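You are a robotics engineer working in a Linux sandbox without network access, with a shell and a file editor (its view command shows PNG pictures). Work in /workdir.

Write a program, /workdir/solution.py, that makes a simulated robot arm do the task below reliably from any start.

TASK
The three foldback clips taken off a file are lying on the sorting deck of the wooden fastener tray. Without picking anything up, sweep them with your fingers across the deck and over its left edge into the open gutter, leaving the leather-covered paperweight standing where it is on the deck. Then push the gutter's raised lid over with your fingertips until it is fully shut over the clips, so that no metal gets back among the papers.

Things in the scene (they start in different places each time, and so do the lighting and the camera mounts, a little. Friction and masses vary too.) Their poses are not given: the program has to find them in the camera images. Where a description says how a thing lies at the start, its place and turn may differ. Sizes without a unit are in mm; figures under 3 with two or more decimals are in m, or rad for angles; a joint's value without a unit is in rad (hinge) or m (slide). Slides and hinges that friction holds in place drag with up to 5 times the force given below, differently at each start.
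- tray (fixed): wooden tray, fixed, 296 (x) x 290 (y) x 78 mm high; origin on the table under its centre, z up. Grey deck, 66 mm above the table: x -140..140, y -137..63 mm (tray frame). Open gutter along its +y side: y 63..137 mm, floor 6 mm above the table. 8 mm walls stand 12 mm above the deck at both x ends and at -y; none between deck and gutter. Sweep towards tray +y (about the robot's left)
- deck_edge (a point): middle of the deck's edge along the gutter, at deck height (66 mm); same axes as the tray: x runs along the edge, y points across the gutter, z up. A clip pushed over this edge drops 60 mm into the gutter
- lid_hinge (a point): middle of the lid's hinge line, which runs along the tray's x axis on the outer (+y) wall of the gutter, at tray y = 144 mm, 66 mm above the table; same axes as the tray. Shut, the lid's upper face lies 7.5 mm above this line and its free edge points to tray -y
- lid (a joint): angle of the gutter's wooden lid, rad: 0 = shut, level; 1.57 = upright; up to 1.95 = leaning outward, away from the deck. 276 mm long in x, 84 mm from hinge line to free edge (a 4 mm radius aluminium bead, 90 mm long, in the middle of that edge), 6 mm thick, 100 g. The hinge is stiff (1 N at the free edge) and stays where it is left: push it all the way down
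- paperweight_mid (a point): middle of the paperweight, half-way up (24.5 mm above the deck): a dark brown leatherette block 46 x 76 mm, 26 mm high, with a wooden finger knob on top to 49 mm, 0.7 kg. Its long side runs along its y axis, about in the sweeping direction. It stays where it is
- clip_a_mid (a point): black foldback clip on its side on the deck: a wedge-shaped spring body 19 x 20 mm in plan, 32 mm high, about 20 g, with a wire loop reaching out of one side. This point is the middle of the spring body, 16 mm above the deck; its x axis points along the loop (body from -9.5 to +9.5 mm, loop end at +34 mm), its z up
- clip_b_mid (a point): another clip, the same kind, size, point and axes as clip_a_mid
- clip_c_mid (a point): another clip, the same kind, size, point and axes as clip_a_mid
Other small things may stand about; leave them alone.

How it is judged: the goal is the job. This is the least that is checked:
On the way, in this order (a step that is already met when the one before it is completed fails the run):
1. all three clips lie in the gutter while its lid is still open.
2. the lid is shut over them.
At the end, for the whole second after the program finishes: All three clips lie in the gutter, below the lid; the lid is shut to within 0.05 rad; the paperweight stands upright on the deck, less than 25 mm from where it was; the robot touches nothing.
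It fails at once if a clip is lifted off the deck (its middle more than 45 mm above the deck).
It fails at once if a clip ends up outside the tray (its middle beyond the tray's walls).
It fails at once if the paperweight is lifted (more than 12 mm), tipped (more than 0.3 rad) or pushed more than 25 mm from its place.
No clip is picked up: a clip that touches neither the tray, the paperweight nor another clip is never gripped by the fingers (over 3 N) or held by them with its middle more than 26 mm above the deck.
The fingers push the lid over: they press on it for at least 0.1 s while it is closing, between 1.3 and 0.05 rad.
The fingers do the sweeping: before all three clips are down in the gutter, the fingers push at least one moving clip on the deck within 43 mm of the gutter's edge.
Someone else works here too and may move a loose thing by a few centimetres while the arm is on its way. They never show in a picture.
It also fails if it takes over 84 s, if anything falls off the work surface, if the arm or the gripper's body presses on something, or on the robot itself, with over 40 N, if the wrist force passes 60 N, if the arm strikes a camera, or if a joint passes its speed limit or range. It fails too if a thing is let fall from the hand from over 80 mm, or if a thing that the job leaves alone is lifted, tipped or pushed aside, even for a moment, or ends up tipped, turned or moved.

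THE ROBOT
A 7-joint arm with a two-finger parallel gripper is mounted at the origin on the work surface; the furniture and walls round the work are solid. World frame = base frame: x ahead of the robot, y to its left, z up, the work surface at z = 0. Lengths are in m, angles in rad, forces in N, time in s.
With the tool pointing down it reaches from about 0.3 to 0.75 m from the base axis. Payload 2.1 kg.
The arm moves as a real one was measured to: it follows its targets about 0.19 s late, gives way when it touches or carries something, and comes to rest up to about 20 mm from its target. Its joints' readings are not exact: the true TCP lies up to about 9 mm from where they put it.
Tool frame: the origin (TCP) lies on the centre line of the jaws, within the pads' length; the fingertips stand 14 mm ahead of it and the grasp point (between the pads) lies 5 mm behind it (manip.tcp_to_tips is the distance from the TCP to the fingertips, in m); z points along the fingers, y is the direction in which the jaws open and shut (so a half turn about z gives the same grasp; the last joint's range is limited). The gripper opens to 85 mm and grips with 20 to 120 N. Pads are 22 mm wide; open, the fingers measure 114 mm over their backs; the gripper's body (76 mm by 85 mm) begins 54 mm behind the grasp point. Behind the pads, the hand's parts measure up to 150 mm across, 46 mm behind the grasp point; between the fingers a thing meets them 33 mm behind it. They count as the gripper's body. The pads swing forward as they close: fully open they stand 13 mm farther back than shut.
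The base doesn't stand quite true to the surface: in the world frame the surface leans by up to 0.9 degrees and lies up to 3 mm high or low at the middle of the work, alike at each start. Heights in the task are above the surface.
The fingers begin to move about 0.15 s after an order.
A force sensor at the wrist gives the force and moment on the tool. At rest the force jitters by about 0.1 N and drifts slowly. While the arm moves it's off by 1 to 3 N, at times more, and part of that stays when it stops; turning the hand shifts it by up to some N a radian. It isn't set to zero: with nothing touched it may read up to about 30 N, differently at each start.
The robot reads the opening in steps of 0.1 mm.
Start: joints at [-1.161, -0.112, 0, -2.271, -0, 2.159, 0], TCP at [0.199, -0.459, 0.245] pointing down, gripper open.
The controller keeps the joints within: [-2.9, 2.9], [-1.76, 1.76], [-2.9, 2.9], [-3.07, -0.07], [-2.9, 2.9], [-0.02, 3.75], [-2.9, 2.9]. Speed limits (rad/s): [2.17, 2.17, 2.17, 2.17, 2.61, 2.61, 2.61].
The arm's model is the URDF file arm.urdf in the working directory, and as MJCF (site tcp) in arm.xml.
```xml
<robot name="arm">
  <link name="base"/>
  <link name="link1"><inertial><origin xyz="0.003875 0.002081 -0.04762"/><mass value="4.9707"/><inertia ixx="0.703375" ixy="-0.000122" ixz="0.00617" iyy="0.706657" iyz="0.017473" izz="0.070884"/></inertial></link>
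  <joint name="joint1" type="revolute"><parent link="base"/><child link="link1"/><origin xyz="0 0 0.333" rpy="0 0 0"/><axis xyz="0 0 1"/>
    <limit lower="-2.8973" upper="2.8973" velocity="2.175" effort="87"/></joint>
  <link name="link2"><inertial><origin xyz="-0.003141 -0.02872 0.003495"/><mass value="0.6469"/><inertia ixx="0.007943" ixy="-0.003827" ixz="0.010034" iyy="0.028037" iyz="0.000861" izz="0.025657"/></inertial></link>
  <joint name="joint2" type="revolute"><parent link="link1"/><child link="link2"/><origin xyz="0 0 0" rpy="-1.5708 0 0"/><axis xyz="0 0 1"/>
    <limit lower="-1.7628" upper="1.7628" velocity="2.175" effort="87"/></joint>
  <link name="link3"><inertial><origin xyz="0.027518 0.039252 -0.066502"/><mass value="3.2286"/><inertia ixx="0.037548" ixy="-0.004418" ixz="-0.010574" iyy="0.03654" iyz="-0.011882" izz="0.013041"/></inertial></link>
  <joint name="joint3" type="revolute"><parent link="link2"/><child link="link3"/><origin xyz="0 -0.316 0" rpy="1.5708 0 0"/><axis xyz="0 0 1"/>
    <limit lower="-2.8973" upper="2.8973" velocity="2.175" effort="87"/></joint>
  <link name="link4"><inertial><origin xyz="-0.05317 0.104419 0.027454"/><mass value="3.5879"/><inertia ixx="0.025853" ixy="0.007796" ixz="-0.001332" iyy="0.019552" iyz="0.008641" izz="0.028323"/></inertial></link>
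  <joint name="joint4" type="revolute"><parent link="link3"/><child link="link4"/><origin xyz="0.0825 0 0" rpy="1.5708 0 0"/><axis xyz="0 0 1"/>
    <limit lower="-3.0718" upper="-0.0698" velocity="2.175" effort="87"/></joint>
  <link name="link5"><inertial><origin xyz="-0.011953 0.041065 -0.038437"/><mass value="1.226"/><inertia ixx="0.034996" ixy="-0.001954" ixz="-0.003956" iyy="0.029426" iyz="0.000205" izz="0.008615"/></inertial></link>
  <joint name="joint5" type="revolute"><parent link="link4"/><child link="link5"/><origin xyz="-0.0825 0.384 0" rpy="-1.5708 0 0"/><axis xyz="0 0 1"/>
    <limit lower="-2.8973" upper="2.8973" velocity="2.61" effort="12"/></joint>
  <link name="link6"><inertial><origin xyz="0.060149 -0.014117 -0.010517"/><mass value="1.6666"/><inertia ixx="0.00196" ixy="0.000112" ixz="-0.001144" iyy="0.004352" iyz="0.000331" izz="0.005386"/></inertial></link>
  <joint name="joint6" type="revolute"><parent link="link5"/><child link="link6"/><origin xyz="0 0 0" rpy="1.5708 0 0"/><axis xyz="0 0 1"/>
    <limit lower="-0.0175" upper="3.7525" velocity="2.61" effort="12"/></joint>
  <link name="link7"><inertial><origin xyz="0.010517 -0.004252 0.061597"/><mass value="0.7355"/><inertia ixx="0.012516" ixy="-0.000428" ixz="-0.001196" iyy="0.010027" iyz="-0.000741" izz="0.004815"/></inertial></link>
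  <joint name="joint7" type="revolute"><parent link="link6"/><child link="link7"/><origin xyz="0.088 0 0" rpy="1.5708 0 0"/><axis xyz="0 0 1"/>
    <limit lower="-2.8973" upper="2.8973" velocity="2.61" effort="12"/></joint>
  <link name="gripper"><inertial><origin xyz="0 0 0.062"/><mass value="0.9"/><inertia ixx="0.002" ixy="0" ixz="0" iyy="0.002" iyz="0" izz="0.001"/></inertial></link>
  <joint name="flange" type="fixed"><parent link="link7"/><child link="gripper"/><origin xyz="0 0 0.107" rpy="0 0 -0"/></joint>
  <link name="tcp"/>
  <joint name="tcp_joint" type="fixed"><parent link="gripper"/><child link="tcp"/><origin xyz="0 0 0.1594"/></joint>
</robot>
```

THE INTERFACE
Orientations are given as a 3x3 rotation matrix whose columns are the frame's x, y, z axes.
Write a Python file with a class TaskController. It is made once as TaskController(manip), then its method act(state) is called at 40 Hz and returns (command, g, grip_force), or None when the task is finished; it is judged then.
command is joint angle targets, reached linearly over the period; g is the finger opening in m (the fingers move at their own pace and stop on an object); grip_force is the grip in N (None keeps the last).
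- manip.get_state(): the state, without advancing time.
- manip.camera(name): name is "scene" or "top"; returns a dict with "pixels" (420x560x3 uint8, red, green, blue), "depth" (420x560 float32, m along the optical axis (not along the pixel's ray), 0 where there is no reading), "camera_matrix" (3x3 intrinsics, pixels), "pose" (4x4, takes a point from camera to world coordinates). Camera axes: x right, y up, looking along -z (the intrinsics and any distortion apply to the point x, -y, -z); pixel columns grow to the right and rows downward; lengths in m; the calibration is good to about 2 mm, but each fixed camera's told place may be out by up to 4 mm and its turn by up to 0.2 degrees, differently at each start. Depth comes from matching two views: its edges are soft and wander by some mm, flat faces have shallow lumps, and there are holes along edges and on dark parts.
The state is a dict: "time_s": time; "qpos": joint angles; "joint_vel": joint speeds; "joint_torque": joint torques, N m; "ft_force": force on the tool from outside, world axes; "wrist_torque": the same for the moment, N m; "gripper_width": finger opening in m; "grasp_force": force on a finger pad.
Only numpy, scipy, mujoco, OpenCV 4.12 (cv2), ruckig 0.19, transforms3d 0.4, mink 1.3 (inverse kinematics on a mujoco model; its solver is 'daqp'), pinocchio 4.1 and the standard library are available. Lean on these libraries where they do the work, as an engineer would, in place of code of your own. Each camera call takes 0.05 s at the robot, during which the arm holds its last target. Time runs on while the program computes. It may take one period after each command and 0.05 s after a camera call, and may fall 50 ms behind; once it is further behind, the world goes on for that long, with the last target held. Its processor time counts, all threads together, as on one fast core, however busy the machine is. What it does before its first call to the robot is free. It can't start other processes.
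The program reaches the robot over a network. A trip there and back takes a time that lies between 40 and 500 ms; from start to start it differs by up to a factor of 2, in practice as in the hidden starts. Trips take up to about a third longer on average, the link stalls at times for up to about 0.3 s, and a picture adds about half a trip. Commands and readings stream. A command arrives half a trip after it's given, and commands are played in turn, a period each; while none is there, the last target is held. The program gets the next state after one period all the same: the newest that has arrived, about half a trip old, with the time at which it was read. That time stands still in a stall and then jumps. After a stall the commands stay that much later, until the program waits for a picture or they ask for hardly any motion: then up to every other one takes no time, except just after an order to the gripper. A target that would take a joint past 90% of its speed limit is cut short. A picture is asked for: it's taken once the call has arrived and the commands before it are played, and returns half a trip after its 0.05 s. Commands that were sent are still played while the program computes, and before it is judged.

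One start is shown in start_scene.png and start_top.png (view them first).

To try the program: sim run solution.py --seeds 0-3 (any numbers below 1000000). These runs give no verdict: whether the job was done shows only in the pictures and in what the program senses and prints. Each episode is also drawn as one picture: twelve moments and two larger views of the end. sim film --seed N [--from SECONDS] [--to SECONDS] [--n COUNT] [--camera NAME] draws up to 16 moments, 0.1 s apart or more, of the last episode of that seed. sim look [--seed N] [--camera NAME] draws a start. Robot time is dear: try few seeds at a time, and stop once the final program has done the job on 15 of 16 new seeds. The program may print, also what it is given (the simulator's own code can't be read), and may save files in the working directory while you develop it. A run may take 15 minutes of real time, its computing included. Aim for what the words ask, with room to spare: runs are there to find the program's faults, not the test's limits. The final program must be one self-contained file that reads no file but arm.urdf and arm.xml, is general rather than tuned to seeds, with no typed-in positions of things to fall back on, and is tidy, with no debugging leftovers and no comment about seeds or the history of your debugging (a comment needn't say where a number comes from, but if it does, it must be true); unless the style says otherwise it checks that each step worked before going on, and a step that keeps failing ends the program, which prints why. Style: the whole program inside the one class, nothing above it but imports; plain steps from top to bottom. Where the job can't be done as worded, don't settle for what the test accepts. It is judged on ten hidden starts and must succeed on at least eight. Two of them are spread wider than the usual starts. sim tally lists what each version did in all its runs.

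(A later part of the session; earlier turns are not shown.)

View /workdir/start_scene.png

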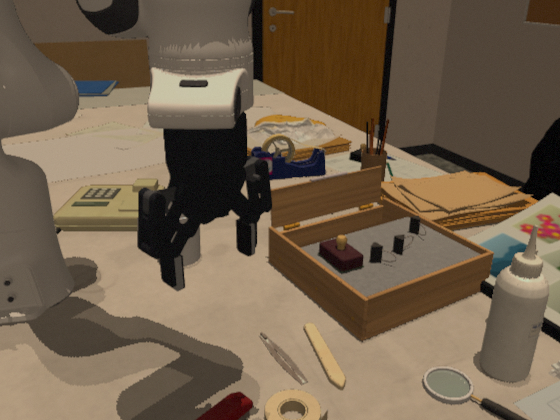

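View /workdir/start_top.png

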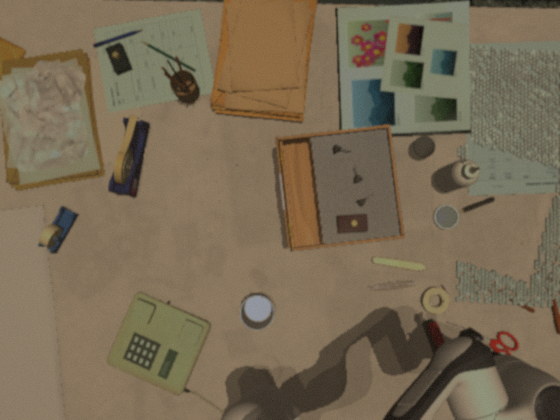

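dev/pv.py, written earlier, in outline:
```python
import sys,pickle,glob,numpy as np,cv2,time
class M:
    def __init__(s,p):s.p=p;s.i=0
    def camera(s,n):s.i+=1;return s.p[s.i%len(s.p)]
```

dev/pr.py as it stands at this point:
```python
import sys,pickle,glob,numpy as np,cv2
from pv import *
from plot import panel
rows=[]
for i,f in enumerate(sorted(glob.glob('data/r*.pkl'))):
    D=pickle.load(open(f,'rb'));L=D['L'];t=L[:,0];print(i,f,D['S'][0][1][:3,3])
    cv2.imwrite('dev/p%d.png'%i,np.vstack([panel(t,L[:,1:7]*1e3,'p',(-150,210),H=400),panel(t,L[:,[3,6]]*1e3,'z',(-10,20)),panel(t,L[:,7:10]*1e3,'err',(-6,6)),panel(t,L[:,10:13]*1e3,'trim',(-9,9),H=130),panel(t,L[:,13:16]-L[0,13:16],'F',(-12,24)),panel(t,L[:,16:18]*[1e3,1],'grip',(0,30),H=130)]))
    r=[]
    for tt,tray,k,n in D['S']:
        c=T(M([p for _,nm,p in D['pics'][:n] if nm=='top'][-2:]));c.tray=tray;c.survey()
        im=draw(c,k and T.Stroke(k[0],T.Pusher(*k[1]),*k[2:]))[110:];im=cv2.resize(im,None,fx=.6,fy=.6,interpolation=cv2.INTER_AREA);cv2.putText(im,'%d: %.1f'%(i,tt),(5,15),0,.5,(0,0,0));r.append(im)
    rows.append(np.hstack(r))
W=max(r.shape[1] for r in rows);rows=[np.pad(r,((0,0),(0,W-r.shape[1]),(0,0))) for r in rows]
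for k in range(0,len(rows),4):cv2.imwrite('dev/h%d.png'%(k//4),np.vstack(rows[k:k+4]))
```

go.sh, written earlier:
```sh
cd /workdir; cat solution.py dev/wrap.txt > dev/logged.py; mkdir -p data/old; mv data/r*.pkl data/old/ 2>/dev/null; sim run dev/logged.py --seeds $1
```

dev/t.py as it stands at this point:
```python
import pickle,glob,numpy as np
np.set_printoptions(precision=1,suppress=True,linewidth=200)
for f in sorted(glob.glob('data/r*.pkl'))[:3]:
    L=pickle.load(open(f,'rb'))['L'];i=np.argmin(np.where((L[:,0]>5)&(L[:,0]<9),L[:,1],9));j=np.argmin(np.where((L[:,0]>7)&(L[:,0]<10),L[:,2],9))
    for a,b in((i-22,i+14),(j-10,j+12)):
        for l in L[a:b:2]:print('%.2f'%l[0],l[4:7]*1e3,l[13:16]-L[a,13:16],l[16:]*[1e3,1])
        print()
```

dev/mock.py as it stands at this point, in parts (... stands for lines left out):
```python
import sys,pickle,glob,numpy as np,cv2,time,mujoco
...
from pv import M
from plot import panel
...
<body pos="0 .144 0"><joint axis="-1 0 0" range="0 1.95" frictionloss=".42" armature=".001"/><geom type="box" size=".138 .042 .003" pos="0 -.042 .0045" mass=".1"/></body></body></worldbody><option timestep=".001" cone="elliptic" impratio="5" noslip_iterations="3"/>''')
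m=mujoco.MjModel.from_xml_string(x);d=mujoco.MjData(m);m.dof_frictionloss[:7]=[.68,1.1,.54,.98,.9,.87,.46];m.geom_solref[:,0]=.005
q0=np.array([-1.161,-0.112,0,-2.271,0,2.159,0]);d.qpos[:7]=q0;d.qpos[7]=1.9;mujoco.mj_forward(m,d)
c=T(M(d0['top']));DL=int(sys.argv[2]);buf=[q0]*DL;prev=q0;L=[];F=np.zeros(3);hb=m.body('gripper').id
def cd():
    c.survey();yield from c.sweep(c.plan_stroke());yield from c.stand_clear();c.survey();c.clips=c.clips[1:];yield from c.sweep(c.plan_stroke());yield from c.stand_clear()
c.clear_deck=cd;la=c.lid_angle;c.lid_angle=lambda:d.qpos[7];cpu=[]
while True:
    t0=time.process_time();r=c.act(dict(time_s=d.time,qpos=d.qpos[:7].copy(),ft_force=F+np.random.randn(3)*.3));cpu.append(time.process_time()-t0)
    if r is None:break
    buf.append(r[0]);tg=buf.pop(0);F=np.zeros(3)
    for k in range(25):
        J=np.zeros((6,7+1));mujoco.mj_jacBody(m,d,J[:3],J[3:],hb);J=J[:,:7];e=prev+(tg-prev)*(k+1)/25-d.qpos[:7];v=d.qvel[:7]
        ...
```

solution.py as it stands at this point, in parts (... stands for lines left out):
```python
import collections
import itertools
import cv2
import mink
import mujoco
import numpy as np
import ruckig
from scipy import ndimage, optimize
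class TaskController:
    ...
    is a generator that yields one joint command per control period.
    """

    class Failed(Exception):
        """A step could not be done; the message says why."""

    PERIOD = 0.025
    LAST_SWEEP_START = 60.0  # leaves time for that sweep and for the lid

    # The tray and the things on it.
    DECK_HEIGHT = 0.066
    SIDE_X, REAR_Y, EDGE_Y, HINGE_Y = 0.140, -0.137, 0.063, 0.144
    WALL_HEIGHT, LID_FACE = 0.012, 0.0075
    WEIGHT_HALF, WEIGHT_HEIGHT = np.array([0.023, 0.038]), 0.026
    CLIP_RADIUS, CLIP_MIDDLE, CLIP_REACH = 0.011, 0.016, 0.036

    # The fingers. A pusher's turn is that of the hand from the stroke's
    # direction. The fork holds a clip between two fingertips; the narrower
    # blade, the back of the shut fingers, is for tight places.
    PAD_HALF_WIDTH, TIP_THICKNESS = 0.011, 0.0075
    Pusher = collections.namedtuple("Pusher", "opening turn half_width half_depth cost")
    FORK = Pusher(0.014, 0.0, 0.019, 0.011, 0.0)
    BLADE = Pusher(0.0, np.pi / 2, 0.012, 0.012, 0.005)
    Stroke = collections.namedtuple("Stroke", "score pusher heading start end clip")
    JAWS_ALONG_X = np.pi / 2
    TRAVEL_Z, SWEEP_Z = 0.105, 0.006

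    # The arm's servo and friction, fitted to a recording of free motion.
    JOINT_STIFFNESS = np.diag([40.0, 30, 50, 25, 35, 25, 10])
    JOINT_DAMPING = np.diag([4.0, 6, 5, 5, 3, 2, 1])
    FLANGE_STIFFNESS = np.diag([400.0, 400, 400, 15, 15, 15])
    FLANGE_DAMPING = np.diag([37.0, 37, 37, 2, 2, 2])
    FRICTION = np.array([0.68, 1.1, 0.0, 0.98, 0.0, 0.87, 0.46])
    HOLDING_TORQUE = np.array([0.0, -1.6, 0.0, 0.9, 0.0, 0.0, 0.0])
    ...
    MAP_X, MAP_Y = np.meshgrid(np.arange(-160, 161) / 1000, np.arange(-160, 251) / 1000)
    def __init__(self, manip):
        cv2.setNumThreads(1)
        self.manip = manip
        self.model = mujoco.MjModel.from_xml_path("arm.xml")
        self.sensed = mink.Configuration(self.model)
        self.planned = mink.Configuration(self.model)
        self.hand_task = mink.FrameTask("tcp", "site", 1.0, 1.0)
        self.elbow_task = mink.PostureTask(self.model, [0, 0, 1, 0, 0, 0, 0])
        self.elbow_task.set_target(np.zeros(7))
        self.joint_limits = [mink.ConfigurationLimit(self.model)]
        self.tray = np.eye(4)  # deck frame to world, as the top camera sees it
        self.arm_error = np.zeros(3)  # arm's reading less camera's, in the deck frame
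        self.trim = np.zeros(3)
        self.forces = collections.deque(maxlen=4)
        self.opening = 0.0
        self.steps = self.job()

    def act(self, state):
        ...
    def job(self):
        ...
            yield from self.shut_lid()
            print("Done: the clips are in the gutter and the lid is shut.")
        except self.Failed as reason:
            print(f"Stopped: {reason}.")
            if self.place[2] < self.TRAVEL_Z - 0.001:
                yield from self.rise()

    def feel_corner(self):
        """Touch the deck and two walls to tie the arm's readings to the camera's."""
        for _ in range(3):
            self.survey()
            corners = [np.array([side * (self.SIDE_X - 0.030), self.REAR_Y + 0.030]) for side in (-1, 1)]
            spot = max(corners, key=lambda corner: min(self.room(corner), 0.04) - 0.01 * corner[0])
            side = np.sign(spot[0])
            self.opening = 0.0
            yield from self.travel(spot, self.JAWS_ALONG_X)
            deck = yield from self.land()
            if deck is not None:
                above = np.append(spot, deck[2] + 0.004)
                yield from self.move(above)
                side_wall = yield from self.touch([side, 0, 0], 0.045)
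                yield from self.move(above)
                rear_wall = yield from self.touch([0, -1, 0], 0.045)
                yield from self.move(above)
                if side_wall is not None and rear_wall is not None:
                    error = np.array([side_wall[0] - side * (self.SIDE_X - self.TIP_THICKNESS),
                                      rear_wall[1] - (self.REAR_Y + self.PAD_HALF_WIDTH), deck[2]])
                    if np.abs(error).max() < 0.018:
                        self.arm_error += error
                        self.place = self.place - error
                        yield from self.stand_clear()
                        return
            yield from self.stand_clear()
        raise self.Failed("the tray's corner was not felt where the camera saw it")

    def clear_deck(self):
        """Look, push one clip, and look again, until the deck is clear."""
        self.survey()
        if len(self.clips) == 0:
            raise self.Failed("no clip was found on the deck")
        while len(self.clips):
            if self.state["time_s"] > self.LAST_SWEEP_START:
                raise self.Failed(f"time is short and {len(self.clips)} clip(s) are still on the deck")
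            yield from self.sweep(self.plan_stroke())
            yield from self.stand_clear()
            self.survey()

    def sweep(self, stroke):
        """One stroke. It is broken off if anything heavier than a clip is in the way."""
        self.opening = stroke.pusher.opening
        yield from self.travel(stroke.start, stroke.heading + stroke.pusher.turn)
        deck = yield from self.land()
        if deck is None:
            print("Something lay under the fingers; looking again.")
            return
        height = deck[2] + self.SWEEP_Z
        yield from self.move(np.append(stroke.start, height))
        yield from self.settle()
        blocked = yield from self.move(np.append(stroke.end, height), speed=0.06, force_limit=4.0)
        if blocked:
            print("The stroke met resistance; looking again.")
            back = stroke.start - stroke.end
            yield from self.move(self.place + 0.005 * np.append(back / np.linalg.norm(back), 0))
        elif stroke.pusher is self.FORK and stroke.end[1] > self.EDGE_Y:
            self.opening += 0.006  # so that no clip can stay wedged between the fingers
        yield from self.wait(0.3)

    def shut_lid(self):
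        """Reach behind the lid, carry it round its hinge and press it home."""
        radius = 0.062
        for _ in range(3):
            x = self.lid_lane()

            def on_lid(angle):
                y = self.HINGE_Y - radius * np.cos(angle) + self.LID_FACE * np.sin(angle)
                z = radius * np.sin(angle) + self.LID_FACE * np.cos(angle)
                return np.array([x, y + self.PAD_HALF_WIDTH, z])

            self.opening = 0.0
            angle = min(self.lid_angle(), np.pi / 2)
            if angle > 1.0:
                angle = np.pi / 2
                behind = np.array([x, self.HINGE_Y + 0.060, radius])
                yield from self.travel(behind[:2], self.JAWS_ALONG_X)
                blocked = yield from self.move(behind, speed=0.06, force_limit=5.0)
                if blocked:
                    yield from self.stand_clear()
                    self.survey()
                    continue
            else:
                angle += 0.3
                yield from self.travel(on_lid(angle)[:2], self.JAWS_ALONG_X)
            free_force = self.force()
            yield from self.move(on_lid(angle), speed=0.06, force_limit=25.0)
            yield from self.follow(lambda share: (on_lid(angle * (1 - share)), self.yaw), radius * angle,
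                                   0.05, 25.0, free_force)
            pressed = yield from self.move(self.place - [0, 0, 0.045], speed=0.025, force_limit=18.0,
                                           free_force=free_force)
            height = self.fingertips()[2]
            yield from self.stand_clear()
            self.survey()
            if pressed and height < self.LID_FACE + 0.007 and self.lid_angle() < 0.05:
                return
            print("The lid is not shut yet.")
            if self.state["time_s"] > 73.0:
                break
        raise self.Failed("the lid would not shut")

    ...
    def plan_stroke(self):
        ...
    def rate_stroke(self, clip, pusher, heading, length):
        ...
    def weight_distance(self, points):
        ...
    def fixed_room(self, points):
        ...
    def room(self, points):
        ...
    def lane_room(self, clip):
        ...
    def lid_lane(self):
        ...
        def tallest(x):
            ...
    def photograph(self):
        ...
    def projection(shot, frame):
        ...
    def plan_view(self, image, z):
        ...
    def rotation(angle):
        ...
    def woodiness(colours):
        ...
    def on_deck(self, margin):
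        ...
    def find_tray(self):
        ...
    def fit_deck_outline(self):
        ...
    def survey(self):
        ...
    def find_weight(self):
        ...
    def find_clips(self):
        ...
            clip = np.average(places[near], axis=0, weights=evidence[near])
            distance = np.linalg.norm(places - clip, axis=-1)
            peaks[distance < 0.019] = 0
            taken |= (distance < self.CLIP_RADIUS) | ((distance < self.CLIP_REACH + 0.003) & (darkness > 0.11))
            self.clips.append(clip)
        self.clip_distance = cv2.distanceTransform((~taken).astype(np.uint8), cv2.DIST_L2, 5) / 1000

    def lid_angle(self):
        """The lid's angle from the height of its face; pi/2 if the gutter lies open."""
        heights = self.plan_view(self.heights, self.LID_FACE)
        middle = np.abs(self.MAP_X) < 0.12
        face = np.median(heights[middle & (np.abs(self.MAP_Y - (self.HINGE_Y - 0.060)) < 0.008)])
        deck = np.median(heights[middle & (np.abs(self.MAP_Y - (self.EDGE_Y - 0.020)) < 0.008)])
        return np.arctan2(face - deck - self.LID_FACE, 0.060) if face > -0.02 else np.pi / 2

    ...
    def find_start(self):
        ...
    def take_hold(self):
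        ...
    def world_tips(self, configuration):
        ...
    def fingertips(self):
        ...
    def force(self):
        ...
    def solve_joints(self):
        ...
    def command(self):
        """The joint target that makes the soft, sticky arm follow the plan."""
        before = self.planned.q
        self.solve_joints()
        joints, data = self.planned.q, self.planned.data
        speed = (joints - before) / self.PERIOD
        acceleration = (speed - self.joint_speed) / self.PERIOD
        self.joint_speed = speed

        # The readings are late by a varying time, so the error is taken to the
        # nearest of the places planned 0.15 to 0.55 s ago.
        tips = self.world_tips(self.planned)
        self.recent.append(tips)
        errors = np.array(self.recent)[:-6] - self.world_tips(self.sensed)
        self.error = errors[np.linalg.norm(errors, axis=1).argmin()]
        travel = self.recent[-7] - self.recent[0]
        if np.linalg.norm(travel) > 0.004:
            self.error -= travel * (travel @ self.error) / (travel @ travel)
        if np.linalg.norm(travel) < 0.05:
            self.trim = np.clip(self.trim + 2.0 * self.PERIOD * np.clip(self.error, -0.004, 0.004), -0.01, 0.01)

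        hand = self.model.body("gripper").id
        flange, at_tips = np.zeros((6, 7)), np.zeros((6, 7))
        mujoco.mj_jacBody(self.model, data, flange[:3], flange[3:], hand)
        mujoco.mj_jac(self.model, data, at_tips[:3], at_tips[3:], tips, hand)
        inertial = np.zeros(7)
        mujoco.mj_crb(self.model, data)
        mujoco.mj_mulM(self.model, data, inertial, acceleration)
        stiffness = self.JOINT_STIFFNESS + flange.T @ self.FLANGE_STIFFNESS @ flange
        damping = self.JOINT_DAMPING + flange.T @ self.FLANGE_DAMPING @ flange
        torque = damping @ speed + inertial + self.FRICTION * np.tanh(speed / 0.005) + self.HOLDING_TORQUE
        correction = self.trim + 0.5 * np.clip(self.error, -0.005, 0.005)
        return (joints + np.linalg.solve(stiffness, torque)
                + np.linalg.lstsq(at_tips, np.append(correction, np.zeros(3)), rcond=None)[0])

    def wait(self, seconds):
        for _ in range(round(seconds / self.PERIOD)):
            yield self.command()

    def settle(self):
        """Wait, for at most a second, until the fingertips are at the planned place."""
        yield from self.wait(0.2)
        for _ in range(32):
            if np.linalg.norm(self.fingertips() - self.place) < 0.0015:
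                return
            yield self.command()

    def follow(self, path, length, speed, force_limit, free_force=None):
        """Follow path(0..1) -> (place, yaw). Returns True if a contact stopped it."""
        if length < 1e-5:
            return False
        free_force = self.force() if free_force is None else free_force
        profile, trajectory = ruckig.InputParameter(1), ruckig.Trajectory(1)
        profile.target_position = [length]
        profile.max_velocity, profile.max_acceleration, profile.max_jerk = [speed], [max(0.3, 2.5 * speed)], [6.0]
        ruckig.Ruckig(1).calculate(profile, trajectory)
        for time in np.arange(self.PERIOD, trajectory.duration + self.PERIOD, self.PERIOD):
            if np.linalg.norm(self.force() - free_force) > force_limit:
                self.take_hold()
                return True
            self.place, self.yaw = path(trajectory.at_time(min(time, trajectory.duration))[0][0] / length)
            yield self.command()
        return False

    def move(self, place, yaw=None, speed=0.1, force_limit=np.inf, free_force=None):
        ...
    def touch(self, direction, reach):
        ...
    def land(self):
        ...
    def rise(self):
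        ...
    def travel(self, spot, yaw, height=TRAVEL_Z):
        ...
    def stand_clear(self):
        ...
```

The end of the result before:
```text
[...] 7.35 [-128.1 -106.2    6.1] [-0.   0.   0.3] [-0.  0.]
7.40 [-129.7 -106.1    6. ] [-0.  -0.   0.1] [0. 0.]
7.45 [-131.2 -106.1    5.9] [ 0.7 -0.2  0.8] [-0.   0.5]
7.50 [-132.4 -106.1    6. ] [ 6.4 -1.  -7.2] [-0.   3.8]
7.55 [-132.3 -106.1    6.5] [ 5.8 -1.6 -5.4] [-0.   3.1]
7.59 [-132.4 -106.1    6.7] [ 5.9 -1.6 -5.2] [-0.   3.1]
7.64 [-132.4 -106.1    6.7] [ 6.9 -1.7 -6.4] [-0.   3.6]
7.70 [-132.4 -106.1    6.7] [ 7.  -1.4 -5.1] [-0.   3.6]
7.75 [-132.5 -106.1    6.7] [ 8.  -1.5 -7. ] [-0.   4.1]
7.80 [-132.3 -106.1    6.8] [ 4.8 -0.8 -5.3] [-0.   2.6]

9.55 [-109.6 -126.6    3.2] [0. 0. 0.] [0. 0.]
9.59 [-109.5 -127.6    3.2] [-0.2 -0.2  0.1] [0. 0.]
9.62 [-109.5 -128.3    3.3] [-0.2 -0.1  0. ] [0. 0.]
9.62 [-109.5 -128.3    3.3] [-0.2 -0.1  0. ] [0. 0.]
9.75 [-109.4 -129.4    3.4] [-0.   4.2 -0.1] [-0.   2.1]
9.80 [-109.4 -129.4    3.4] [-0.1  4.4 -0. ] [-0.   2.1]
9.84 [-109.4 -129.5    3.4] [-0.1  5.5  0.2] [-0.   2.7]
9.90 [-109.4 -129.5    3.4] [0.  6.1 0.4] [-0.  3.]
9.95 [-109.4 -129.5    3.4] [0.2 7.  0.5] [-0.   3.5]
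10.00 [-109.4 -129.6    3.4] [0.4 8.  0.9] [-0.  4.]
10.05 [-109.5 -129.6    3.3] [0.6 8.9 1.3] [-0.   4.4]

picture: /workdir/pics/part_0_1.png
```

```bash
cd /workdir; python - <<'E'
s=open('solution.py').read()
def R(a,b):
    global s
    assert s.count(a)==1,a
    s=s.replace(a,b)
R("    PAD_HALF_WIDTH, TIP_THICKNESS = 0.011, 0.0075\n","    PAD_HALF_WIDTH = 0.011\n    PRESSED_TIP = 0.0025  # a shut fingertip's thickness, less what it gives when its back is pressed\n")
R("JAWS_ALONG_X = np.pi / 2","JAWS_ALONG_X, JAWS_ALONG_Y = np.pi / 2, 0.0")
a=s.index("    def feel_corner");b=s.index("    def shut_lid")
s=s[:a]+'''    def feel_corner(self):
        """Touch the deck and two walls to tie the arm's readings to the camera's."""
        for _ in range(3):
            self.survey()
            corners = [np.array([side * (self.SIDE_X - 0.030), self.REAR_Y + 0.028]) for side in (-1, 1)]
            spot = max(corners, key=lambda corner: min(self.room(corner), 0.025))
            side = np.sign(spot[0])
            self.opening = 0.0
            yield from self.travel(spot, self.JAWS_ALONG_Y)
            deck = yield from self.land()
            if deck is not None:
                above = np.append(spot, deck[2] + 0.005)
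                yield from self.back_off(above)
                side_wall = yield from self.touch([side, 0, 0])
                yield from self.back_off(above)
                rear_wall = yield from self.touch([0, -1, 0])
                yield from self.move(above)
                if side_wall is not None and rear_wall is not None:
                    error = np.array([side_wall[0] - side * (self.SIDE_X - self.PAD_HALF_WIDTH),
                                      rear_wall[1] - (self.REAR_Y + self.PRESSED_TIP), deck[2]])
                    if np.abs(error).max() < 0.018:
                        self.arm_error += error
                        self.place = self.place - error
                        yield from self.stand_clear()
                        return
            yield from self.stand_clear()
        raise self.Failed("the tray's corner was not felt where the camera saw it")

    def clear_deck(self):
        """Look, push one clip, and look again, until the deck is clear."""
        self.survey()
        doubted = False
        while self.clips:
            if self.state["time_s"] > self.LAST_SWEEP_START:
                raise self.Failed(f"time is short and {len(self.clips)} clip(s) are still on the deck")
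            side_view = self.manip.camera("scene")
            stroke = self.plan_stroke()
            self.opening = stroke.pusher.opening
            yield from self.travel(stroke.start, stroke.heading + stroke.pusher.turn)
            doubted = not doubted and self.things_moved(side_view, stroke.clip)
            if doubted:
                print("Something on the deck has moved; looking again.")
            else:
                yield from self.sweep(stroke)
            yield from self.stand_clear()
            self.survey()
        if self.metal_in_gutter() < 300:
            raise self.Failed("the deck is clear but the clips are not seen in the gutter")

    def sweep(self, stroke):
        """One stroke. It is broken off if anything heavier than a clip is in the way."""
        deck = yield from self.land()
        if deck is None:
            print("Something lay under the fingers; looking again.")
            return
        height = deck[2] + self.SWEEP_Z
        yield from self.back_off(np.append(stroke.start, height))
        blocked = yield from self.move(np.append(stroke.end, height), speed=0.07, force_limit=3.5)
        if blocked:
            print("The stroke met resistance; looking again.")
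            back = stroke.start - stroke.end
            yield from self.move(self.place + 0.005 * np.append(back / np.linalg.norm(back), 0))
        if stroke.pusher is self.FORK:
            self.opening += 0.005  # so that no clip can stay wedged between the fingers
        yield from self.wait(0.3)

'''+s[b:]
R('''    def lid_angle(self):''','''    def things_moved(self, before, clip):
        """Whether the clip or the paperweight has shifted since the scene picture `before`."""
        pictures = [np.log(cv2.GaussianBlur(shot["pixels"].mean(axis=-1, dtype=np.float32), (0, 0), 0.7) + 5)
                    for shot in (before, self.manip.camera("scene"))]
        project, search = self.projection(before, self.tray), 4
        for place, half_width in ((clip, 0.022), (self.weight_place, 0.050)):
            u, v, depth = project @ [*place, self.CLIP_MIDDLE, 1]
            size = np.round(np.array([2 * half_width, 0.055]) * before["camera_matrix"][0, 0] / depth).astype(int)
            then = cv2.getRectSubPix(pictures[0], size.tolist(), (u / depth, v / depth))
            now = cv2.getRectSubPix(pictures[1], (size + 2 * search).tolist(), (u / depth, v / depth))
            _, likeness, _, at = cv2.minMaxLoc(cv2.matchTemplate(now, then, cv2.TM_CCOEFF_NORMED))
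            if likeness < 0.6 or np.abs(np.array(at) - search).max() > 1:
                return True
        return False

    def metal_in_gutter(self):
        """The area, in square mm, of the gutter's wooden floor that grey or black things cover."""
        wood = self.woodiness(self.plan_view(self.colours, -0.045))
        seen = self.plan_view(self.heights, -0.045) < -0.015
        gutter = (np.abs(self.MAP_X) < self.SIDE_X) & (self.MAP_Y > self.EDGE_Y) & (self.MAP_Y < -self.REAR_Y) & seen
        return np.sum(gutter & (wood < 0.55 * np.median(wood[gutter])))

    def lid_angle(self):''')
R('''        self.error = errors[np.linalg.norm(errors, axis=1).argmin()]
        travel = self.recent[-7] - self.recent[0]
        if np.linalg.norm(travel) > 0.004:
            self.error -= travel * (travel @ self.error) / (travel @ travel)
        if np.linalg.norm(travel) < 0.05:
            self.trim = np.clip(self.trim + 2.0 * self.PERIOD * np.clip(self.error, -0.004, 0.004), -0.01, 0.01)
''','''        self.error = errors[np.linalg.norm(errors, axis=1).argmin()]
        travel = self.recent[-7] - self.recent[0]
        if np.linalg.norm(travel) > 0.004:
            self.error -= travel * (travel @ self.error) / (travel @ travel)
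        # The trim learns only in slow motion: at rest it would wind up against sticking joints.
        if 0.004 < np.linalg.norm(travel) < 0.06:
            self.trim = np.clip(self.trim + 1.5 * self.PERIOD * np.clip(self.error, -0.003, 0.003), -0.008, 0.008)
''')
a=s.index("    def settle");b=s.index("    def follow")
s=s[:a]+s[b:]
a=s.index("    def touch");b=s.index("    def rise")
s=s[:a]+'''    def touch(self, direction):
        """Creep along `direction`. Returns where the fingertips met something, or None."""
        met = yield from self.move(self.place + 0.055 * np.array(direction), speed=0.025, force_limit=4.0)
        return self.place if met else None

    def back_off(self, place):
        """Leave a contact, and wait until the readings show that it has been left."""
        contact = self.place
        yield from self.move(place)
        for _ in range(30):
            if np.linalg.norm(self.fingertips() - contact) > 0.6 * np.linalg.norm(place - contact):
                break
            yield self.command()
        yield from self.wait(0.15)

    def land(self):
        """Lower the fingertips onto the deck. Returns where they met it, or None."""
        for height, speed, force_limit in ((0.055, 0.15, 10.0), (0.014, 0.06, 5.0)):
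            if (yield from self.move(np.append(self.place[:2], height), speed=speed, force_limit=force_limit)):
                return None
        deck = yield from self.touch([0, 0, -1])
        return deck if deck is not None and abs(deck[2]) < self.deck_tolerance else None

'''+s[b:]
R("        self.trim = np.zeros(3)\n","        self.deck_tolerance = 0.018  # how far from its expected height the deck may be felt\n        self.trim = np.zeros(3)\n")
R("                        self.place = self.place - error\n","                        self.place = self.place - error\n                        self.deck_tolerance = 0.010\n")
R("LAST_SWEEP_START = 60.0","LAST_SWEEP_START = 62.0")
open('solution.py','w').write(s)
w=open('dev/wrap.txt').read()
w=w.replace("def touch(s,d,r)","def touch(s,d)").replace("super().touch(d,r)","super().touch(d)").replace("'lid %.3f'%s.lid_angle())","'lid %.3f'%s.lid_angle(),'metal',s.metal_in_gutter() if s.lid_angle()>1 else 0)")
open('dev/wrap.txt','w').write(w)
E
cat > dev/t.py <<'E'
import pickle,glob,numpy as np
from pv import *
for f in sorted(glob.glob('data/r*.pkl')):
    D=pickle.load(open(f,'rb'));o=[]
    for tt,tray,k,n in D['S'][:-1]:
        c=T(M([p for _,nm,p in D['pics'][:n] if nm=='top'][-2:]));c.tray=tray;c.survey();o.append(c.metal_in_gutter())
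    print(o)
E
python dev/t.py; sed -i 's/^c.clear_deck=cd/c.clear_deck=cd/; s/yield from c.sweep(c.plan_stroke())/k=c.plan_stroke();yield from c.travel(k.start,k.heading);yield from c.sweep(k)/g' dev/mock.py; python dev/mock.py 3 10
```

```text
[np.int64(182), np.int64(99), np.int64(288), np.int64(573), np.int64(638)]
[np.int64(0), np.int64(0), np.int64(269), np.int64(497), np.int64(781)]
[np.int64(133), np.int64(140), np.int64(291), np.int64(485), np.int64(903)]
Done: the clips are in the gutter and the lid is shut.
[ 0.0051 -0.001   0.004 ] [ 0.005 -0.006  0.004] 42.07499999999264 0.0007799410000000062 [1.0121 1.3226 0.0396 1.4155 0.0608 0.6019 1.1748]
```

```bash
cd /workdir; python - <<'E'
s=open('solution.py').read()
a=s.index('        """The area, in square mm');b=s.index("    def lid_angle")
s=s[:a]+'''        """The area, in square mm, of things in the open gutter that are not wood-coloured."""
        wood = self.woodiness(self.plan_view(self.colours, 0))
        gutter = (np.abs(self.MAP_X) < self.SIDE_X) & (self.MAP_Y > self.EDGE_Y + 0.004) & (self.MAP_Y < 0.137)
        return np.sum(gutter & (wood < 0.65 * np.median(wood[gutter])))

'''+s[b:]
open('solution.py','w').write(s)
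E
python dev/t.py; bash dev/go.sh 1-8; python dev/pr.py
```

View /workdir/dev/h0.png

View /workdir/dev/h1.png

```text
[np.int64(0), np.int64(0), np.int64(134), np.int64(400), np.int64(499)]
[np.int64(0), np.int64(0), np.int64(298), np.int64(555), np.int64(866)]
[np.int64(0), np.int64(0), np.int64(89), np.int64(375), np.int64(759)]
seed 1: ran (56.36 s)
  peaks (forces smoothed over 0.04 s; joint_speed as a share of its limit): {'wrist_N': 21.14, 'joint_speed': 0.66}
  printed:
    tray [580.1 113.9  65.5] 10.3
    0.0 w [ 25.9 -36.5] clips [  87.4  -24.9  -41.7  -50.8 -111.    -3.5] lid 1.571 metal 0
       touch [0, 0, -1] [-109.2 -109.2    6.3]
       touch [np.float64(-1.0), 0, 0] [-124.3 -108.9   12.2]
       touch [0, -1, 0] [-109.8 -133.9   11.1]
    arm_error [4.7 0.6 6.3]
    12.1 w [ 25.8 -36.5] clips [  87.5  -25.2  -41.3  -50.8 -110.6   -3.5] lid 1.571 metal 0
       stroke 0.014 90.0 [ 87.5 -82.2] [87.5 75. ]
       touch [0, 0, -1] [ 88.2 -82.5   2.7]
    23.1 w [ 26.  -36.6] clips [ -40.9  -50.5 -110.8   -2.9] lid 1.571 metal 152
       stroke 0.014 90.0 [ -40.9 -107.5] [-40.9  75. ]
       touch [0, 0, -1] [ -40.  -108.     1.3]
    34.2 w [ 26.  -36.6] clips [-111.    -3.2] lid 1.571 metal 304
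       stroke 0.014 90.0 [-109.   -60.2] [-109.   75.]
       touch [0, 0, -1] [-108.1  -60.9   -0.3]
    44.3 w [ 26.1 -36.6] clips [] lid 1.571 metal 562
    54.6 w [ 25.8 -36.4] clips [] lid -0.004 metal 0
    Done: the clips are in the gutter and the lid is shut.
seed 2: ran (56.11 s)
  peaks (forces smoothed over 0.04 s; joint_speed as a share of its limit): {'wrist_N': 24.12, 'joint_speed': 0.57}
  printed:
    tray [478.   24.8  70. ] -9.4
    0.0 w [-91.4   1.6] clips [ 19.5 -37.1  83.1  -3.5 -23.9 -34. ] lid 1.571 metal 0
       touch [0, 0, -1] [-109.8 -109.6    0.8]
       touch [np.float64(-1.0), 0, 0] [-128.  -107.     7.7]
       touch [0, -1, 0] [-109.4 -128.7    5.6]
    arm_error [1.  5.8 0.8]
    12.3 w [-91.6   1.4] clips [ 83.2  -3.4  18.7 -36.3 -23.6 -34.9] lid 1.571 metal 0
       stroke 0.014 90.0 [ 83.2 -60.4] [83.2 75. ]
       touch [0, 0, -1] [ 84.1 -60.2   2.9]
    22.7 w [-91.4   1.7] clips [ 19.2 -35.4 -23.8 -34.7] lid 1.571 metal 245
       stroke 0.014 90.0 [ 19.2 -92.4] [19.2 75. ]
       touch [0, 0, -1] [ 20.3 -92.8   2.1]
    33.5 w [-91.3   1.7] clips [-23.6 -35.2] lid 1.571 metal 522
       stroke 0.014 90.0 [-23.6 -92.2] [-23.6  75. ]
       touch [0, 0, -1] [-22.6 -92.6   1.3]
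    44.4 w [-91.5   1.6] clips [] lid 1.571 metal 809
    54.3 w [-91.4   1.7] clips [] lid -0.028 metal 0
    Done: the clips are in the gutter and the lid is shut.
seed 3: ran (55.25 s)
  peaks (forces smoothed over 0.04 s; joint_speed as a share of its limit): {'wrist_N': 22.14, 'joint_speed': 0.59}
  printed:
    tray [ 512.1 -180.8   70.4] 2.0
    0.0 w [-28.7 -59. ] clips [  94.9   -3.2   39.3  -43.7 -102.7  -21.1] lid 1.571 metal 0
       touch [0, 0, -1] [-109.9 -110.2    4.7]
       touch [np.float64(-1.0), 0, 0] [-128.  -108.4   10.2]
       touch [0, -1, 0] [-109.5 -126.2    9.8]
    arm_error [1.  8.3 4.7]
    11.6 w [-28.8 -58.8] clips [  39.2  -43.7 -102.1  -21.    94.7   -3.6] lid 1.571 metal 0
       stroke 0.014 90.0 [  39.2 -100.7] [39.2 75. ]
       touch [0, 0, -1] [  39.9 -101.     2.3]
    23.0 w [-28.8 -58.8] clips [  94.8   -3.4 -102.2  -20.7] lid 1.571 metal 267
       stroke 0.014 90.0 [ 94.8 -60.4] [94.8 75. ]
       touch [0, 0, -1] [ 95.3 -61.    2.3]
    33.6 w [-28.7 -58.9] clips [-102.5  -20.6] lid 1.571 metal 469
       stroke 0.014 90.0 [-102.5  -77.6] [-102.5   75. ]
       touch [0, 0, -1] [-102.1  -78.1   -0.2]
    44.0 w [-28.8 -59.1] clips [] lid 1.571 metal 808
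    53.5 w [-28.7 -58.8] clips [] lid -0.022 metal 0
    Done: the clips are in the gutter and the lid is shut.
seed 4: ran (55.12 s)
  peaks (forces smoothed over 0.04 s; joint_speed as a share of its limit): {'wrist_N': 22.63, 'joint_speed': 0.61}
  printed:
    tray [553.2 -99.2  67.6] -9.8
    0.0 w [ 32.9 -25. ] clips [-25.9 -33.8  90.5   4.3 -99.9 -22. ] lid 1.571 metal 0
       touch [0, 0, -1] [-109.4 -109.7    6.1]
       touch [np.float64(-1.0), 0, 0] [-120.8 -107.8   11.7]
       touch [0, -1, 0] [-109.  -129.4   11.1]
    arm_error [8.2 5.1 6.1]
    11.6 w [ 32.8 -24.4] clips [  90.4    3.8  -25.8  -34.3 -100.7  -21.2] lid 1.571 metal 0
       stroke 0.014 90.0 [ 90.4 -53.2] [90.4 75. ]
       touch [0, 0, -1] [ 91.1 -53.8   3.4]
    22.1 w [ 33. -25.] clips [ -25.3  -33.5 -100.5  -21.7] lid 1.571 metal 208
       stroke 0.014 90.0 [-25.3 -90.5] [-25.3  75. ]
       touch [0, 0, -1] [-24.4 -91.1   1.6]
    32.6 w [ 32.8 -24.9] clips [-101.1  -21.8] lid 1.571 metal 437
       stroke 0.014 90.0 [-101.1  -78.8] [-101.1   75. ]
       touch [0, 0, -1] [-100.3  -78.8    0.2]
    43.2 w [ 33. -25.] clips [] lid 1.571 metal 655
    53.4 w [ 33.  -24.9] clips [] lid -0.015 metal 0
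    Done: the clips are in the gutter and the lid is shut.
seed 5: ran (54.19 s)
  peaks (forces smoothed over 0.04 s; joint_speed as a share of its limit): {'wrist_N': 21.81, 'joint_speed': 0.57}
  printed:
    tray [544.2 -52.7  66.3] -5.1
    0.0 w [90.  -4.6] clips [ 40.4 -25.5 -50.7 -29.2 -98.5 -23.4] lid 1.571 metal 0
       touch [0, 0, -1] [-109.3 -109.6    6.6]
       touch [np.float64(-1.0), 0, 0] [-124.8 -107.8   12.8]
       touch [0, -1, 0] [-109.2 -129.    11.5]
    arm_error [4.2 5.5 6.6]
    11.4 w [90.  -4.8] clips [ 39.9 -25.7 -51.1 -29.3 -98.4 -23.5] lid 1.571 metal 0
       stroke 0.014 90.0 [-51.1 -86.3] [-51.1  75. ]
       touch [0, 0, -1] [-50.1 -86.9   1. ]
    21.9 w [89.9 -4.7] clips [ 39.4 -26.2 -98.6 -23.6] lid 1.571 metal 183
       stroke 0.014 90.0 [-98.6 -80.6] [-98.6  75. ]
       touch [0, 0, -1] [-97.8 -81.1   0.2]
    31.9 w [90.1 -4.7] clips [ 40.1 -25.2] lid 1.571 metal 249
       stroke 0.014 85.0 [ 29.2 -81.5] [42.9 75.5]
       touch [0, 0, -1] [ 30.1 -82.    2.3]
    42.5 w [90.  -4.7] clips [] lid 1.571 metal 434
    52.5 w [90.  -4.8] clips [] lid -0.024 metal 0
    Done: the clips are in the gutter and the lid is shut.
seed 6: ran (56.23 s)
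  peaks (forces smoothed over 0.04 s; joint_speed as a share of its limit): {'wrist_N': 25.55, 'joint_speed': 0.59}
  printed:
    tray [510.9 -82.4  70.3] -2.8
    0.0 w [-88.1  -0.1] clips [ 81.  -19.1  40.7 -35.4 -41.1 -51.2] lid 1.571 metal 0
       touch [0, 0, -1] [-109.3 -109.9    2.8]
       touch [np.float64(-1.0), 0, 0] [-127.5 -108.6    9.1]
       touch [0, -1, 0] [-109.2 -126.7    7.6]
    arm_error [1.5 7.8 2.8]
    11.7 w [-88.   -0.1] clips [ 40.8 -35.6  81.4 -19.2 -41.2 -51.5] lid 1.571 metal 0
       stroke 0.014 90.0 [ 40.8 -92.6] [40.8 75. ]
       touch [0, 0, -1] [ 41.5 -92.9   2.5]
    22.9 w [-88.2   0. ] clips [ 80.9 -18.7 -41.4 -51.5] lid 1.571 metal 225
       stroke 0.014 90.0 [ 80.9 -75.7] [80.9 75. ]
       touch [0, 0, -1] [ 81.7 -76.2   2.9]
    33.6 w [-88.2   0.1] clips [-41.4 -51.6] lid 1.571 metal 495
       stroke 0.014 80.0 [ -47.3 -108.5] [-15.1  74.3]
       touch [0, 0, -1] [ -46.4 -109.1    1.2]
    44.5 w [-88.2  -0. ] clips [] lid 1.571 metal 737
    54.4 w [-87.9   0.2] clips [] lid -0.007 metal 0
    Done: the clips are in the gutter and the lid is shut.
seed 7: ran (55.1 s)
  peaks (forces smoothed over 0.04 s; joint_speed as a share of its limit): {'wrist_N': 24.8, 'joint_speed': 0.57}
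  printed:
    tray [560.3  33.1  72. ] -6.2
    0.0 w [-28.8 -50.3] clips [ 74.9 -18.8  19.9 -25.  -84.9  -2.9] lid 1.571 metal 0
       touch [0, 0, -1] [-109.1 -109.2   -0.2]
       touch [np.float64(-1.0), 0, 0] [-126.7 -108.7    6.4]
       touch [0, -1, 0] [-110.5 -128.     4.9]
    arm_error [ 2.3  6.5 -0.2]
    11.9 w [-28.7 -50.4] clips [ 74.3 -18.   20.2 -25.6 -85.   -3.6] lid 1.571 metal 0
       stroke 0.014 90.0 [ 74.3 -75. ] [74.3 75. ]
       touch [0, 0, -1] [ 75.  -75.4   3.1]
    22.7 w [-28.7 -50.5] clips [ 19.4 -24.2 -84.9  -3. ] lid 1.571 metal 240
       stroke 0.014 90.0 [-86.9 -60. ] [-86.9  75. ]
       touch [0, 0, -1] [-86.  -60.3   0.2]
    32.6 w [-28.8 -50.3] clips [ 20.  -23.9] lid 1.571 metal 518
       stroke 0.014 95.0 [ 29.  -80.4] [15.4 75.3]
       touch [0, 0, -1] [ 30.  -80.7   2.4]
    43.0 w [-28.7 -50.5] clips [] lid 1.571 metal 790
    53.3 w [-28.6 -50.5] clips [] lid -0.017 metal 0
    Done: the clips are in the gutter and the lid is shut.
seed 8: ran (46.39 s)
  peaks (forces smoothed over 0.04 s; joint_speed as a share of its limit): {'wrist_N': 10.97, 'joint_speed': 0.66}
  printed:
    tray [599.7 136.1  69.3] 6.5
    0.0 w [-37.5 -50.8] clips [  21.2  -20.7   74.1  -23.  -102.6   -3. ] lid 1.571 metal 0
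       touch [0, 0, -1] [-109.  -109.2    2.3]
       touch [np.float64(-1.0), 0, 0] [-124.1 -107.3    8.1]
       touch [0, -1, 0] [-109.7 -127.9    7.3]
    arm_error [4.9 6.6 2.3]
    12.4 w [-37.4 -50.9] clips [  74.1  -24.1   21.5  -20.4 -102.5   -3.4] lid 1.571 metal 0
       stroke 0.014 90.0 [ 74.1 -81.1] [74.1 75. ]
       touch [0, 0, -1] [ 74.8 -81.4   2.8]
    23.6 w [-37.4 -50.8] clips [  21.2  -21.  -102.    -3.1] lid 1.571 metal 26
       stroke 0.014 90.0 [ 21.2 -78. ] [21.2 75. ]
       touch [0, 0, -1] [ 22.1 -78.4   1.9]
    34.6 w [-37.3 -51.1] clips [-102.1   -2.9] lid 1.571 metal 74
       stroke 0.014 90.0 [-102.1  -59.9] [-102.1   75. ]
       touch [0, 0, -1] [-101.2  -60.5   -0.2]
    44.6 w [-37.3 -51. ] clips [] lid 1.571 metal 225
    Stopped: the deck is clear but the clips are not seen in the gutter.
seed 1 drawn, picture: /workdir/pics/film_21_1.png
seed 2 drawn, picture: /workdir/pics/film_21_2.png
seed 3 drawn, picture: /workdir/pics/film_21_3.png
seed 4 drawn, picture: /workdir/pics/film_21_4.png
seed 5 drawn, picture: /workdir/pics/film_21_5.png
seed 6 drawn, picture: /workdir/pics/film_21_6.png
seed 7 drawn, picture: /workdir/pics/film_21_7.png
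seed 8 drawn, picture: /workdir/pics/film_21_8.png
8 run
0 data/r1799221331238052342.pkl [ 0.5532 -0.0992  0.0676]
1 data/r1799221334915024727.pkl [ 0.5121 -0.1808  0.0704]
2 data/r1799221336611710669.pkl [0.478  0.0248 0.07  ]
3 data/r1799221343894216549.pkl [0.5801 0.1139 0.0655]
4 data/r1799221430834774693.pkl [ 0.5442 -0.0527  0.0663]
5 data/r1799221438835006283.pkl [0.5997 0.1361 0.0693]
6 data/r1799221438863516026.pkl [ 0.5109 -0.0824  0.0703]
7 data/r1799221444539101745.pkl [0.5603 0.0331 0.072 ]
```

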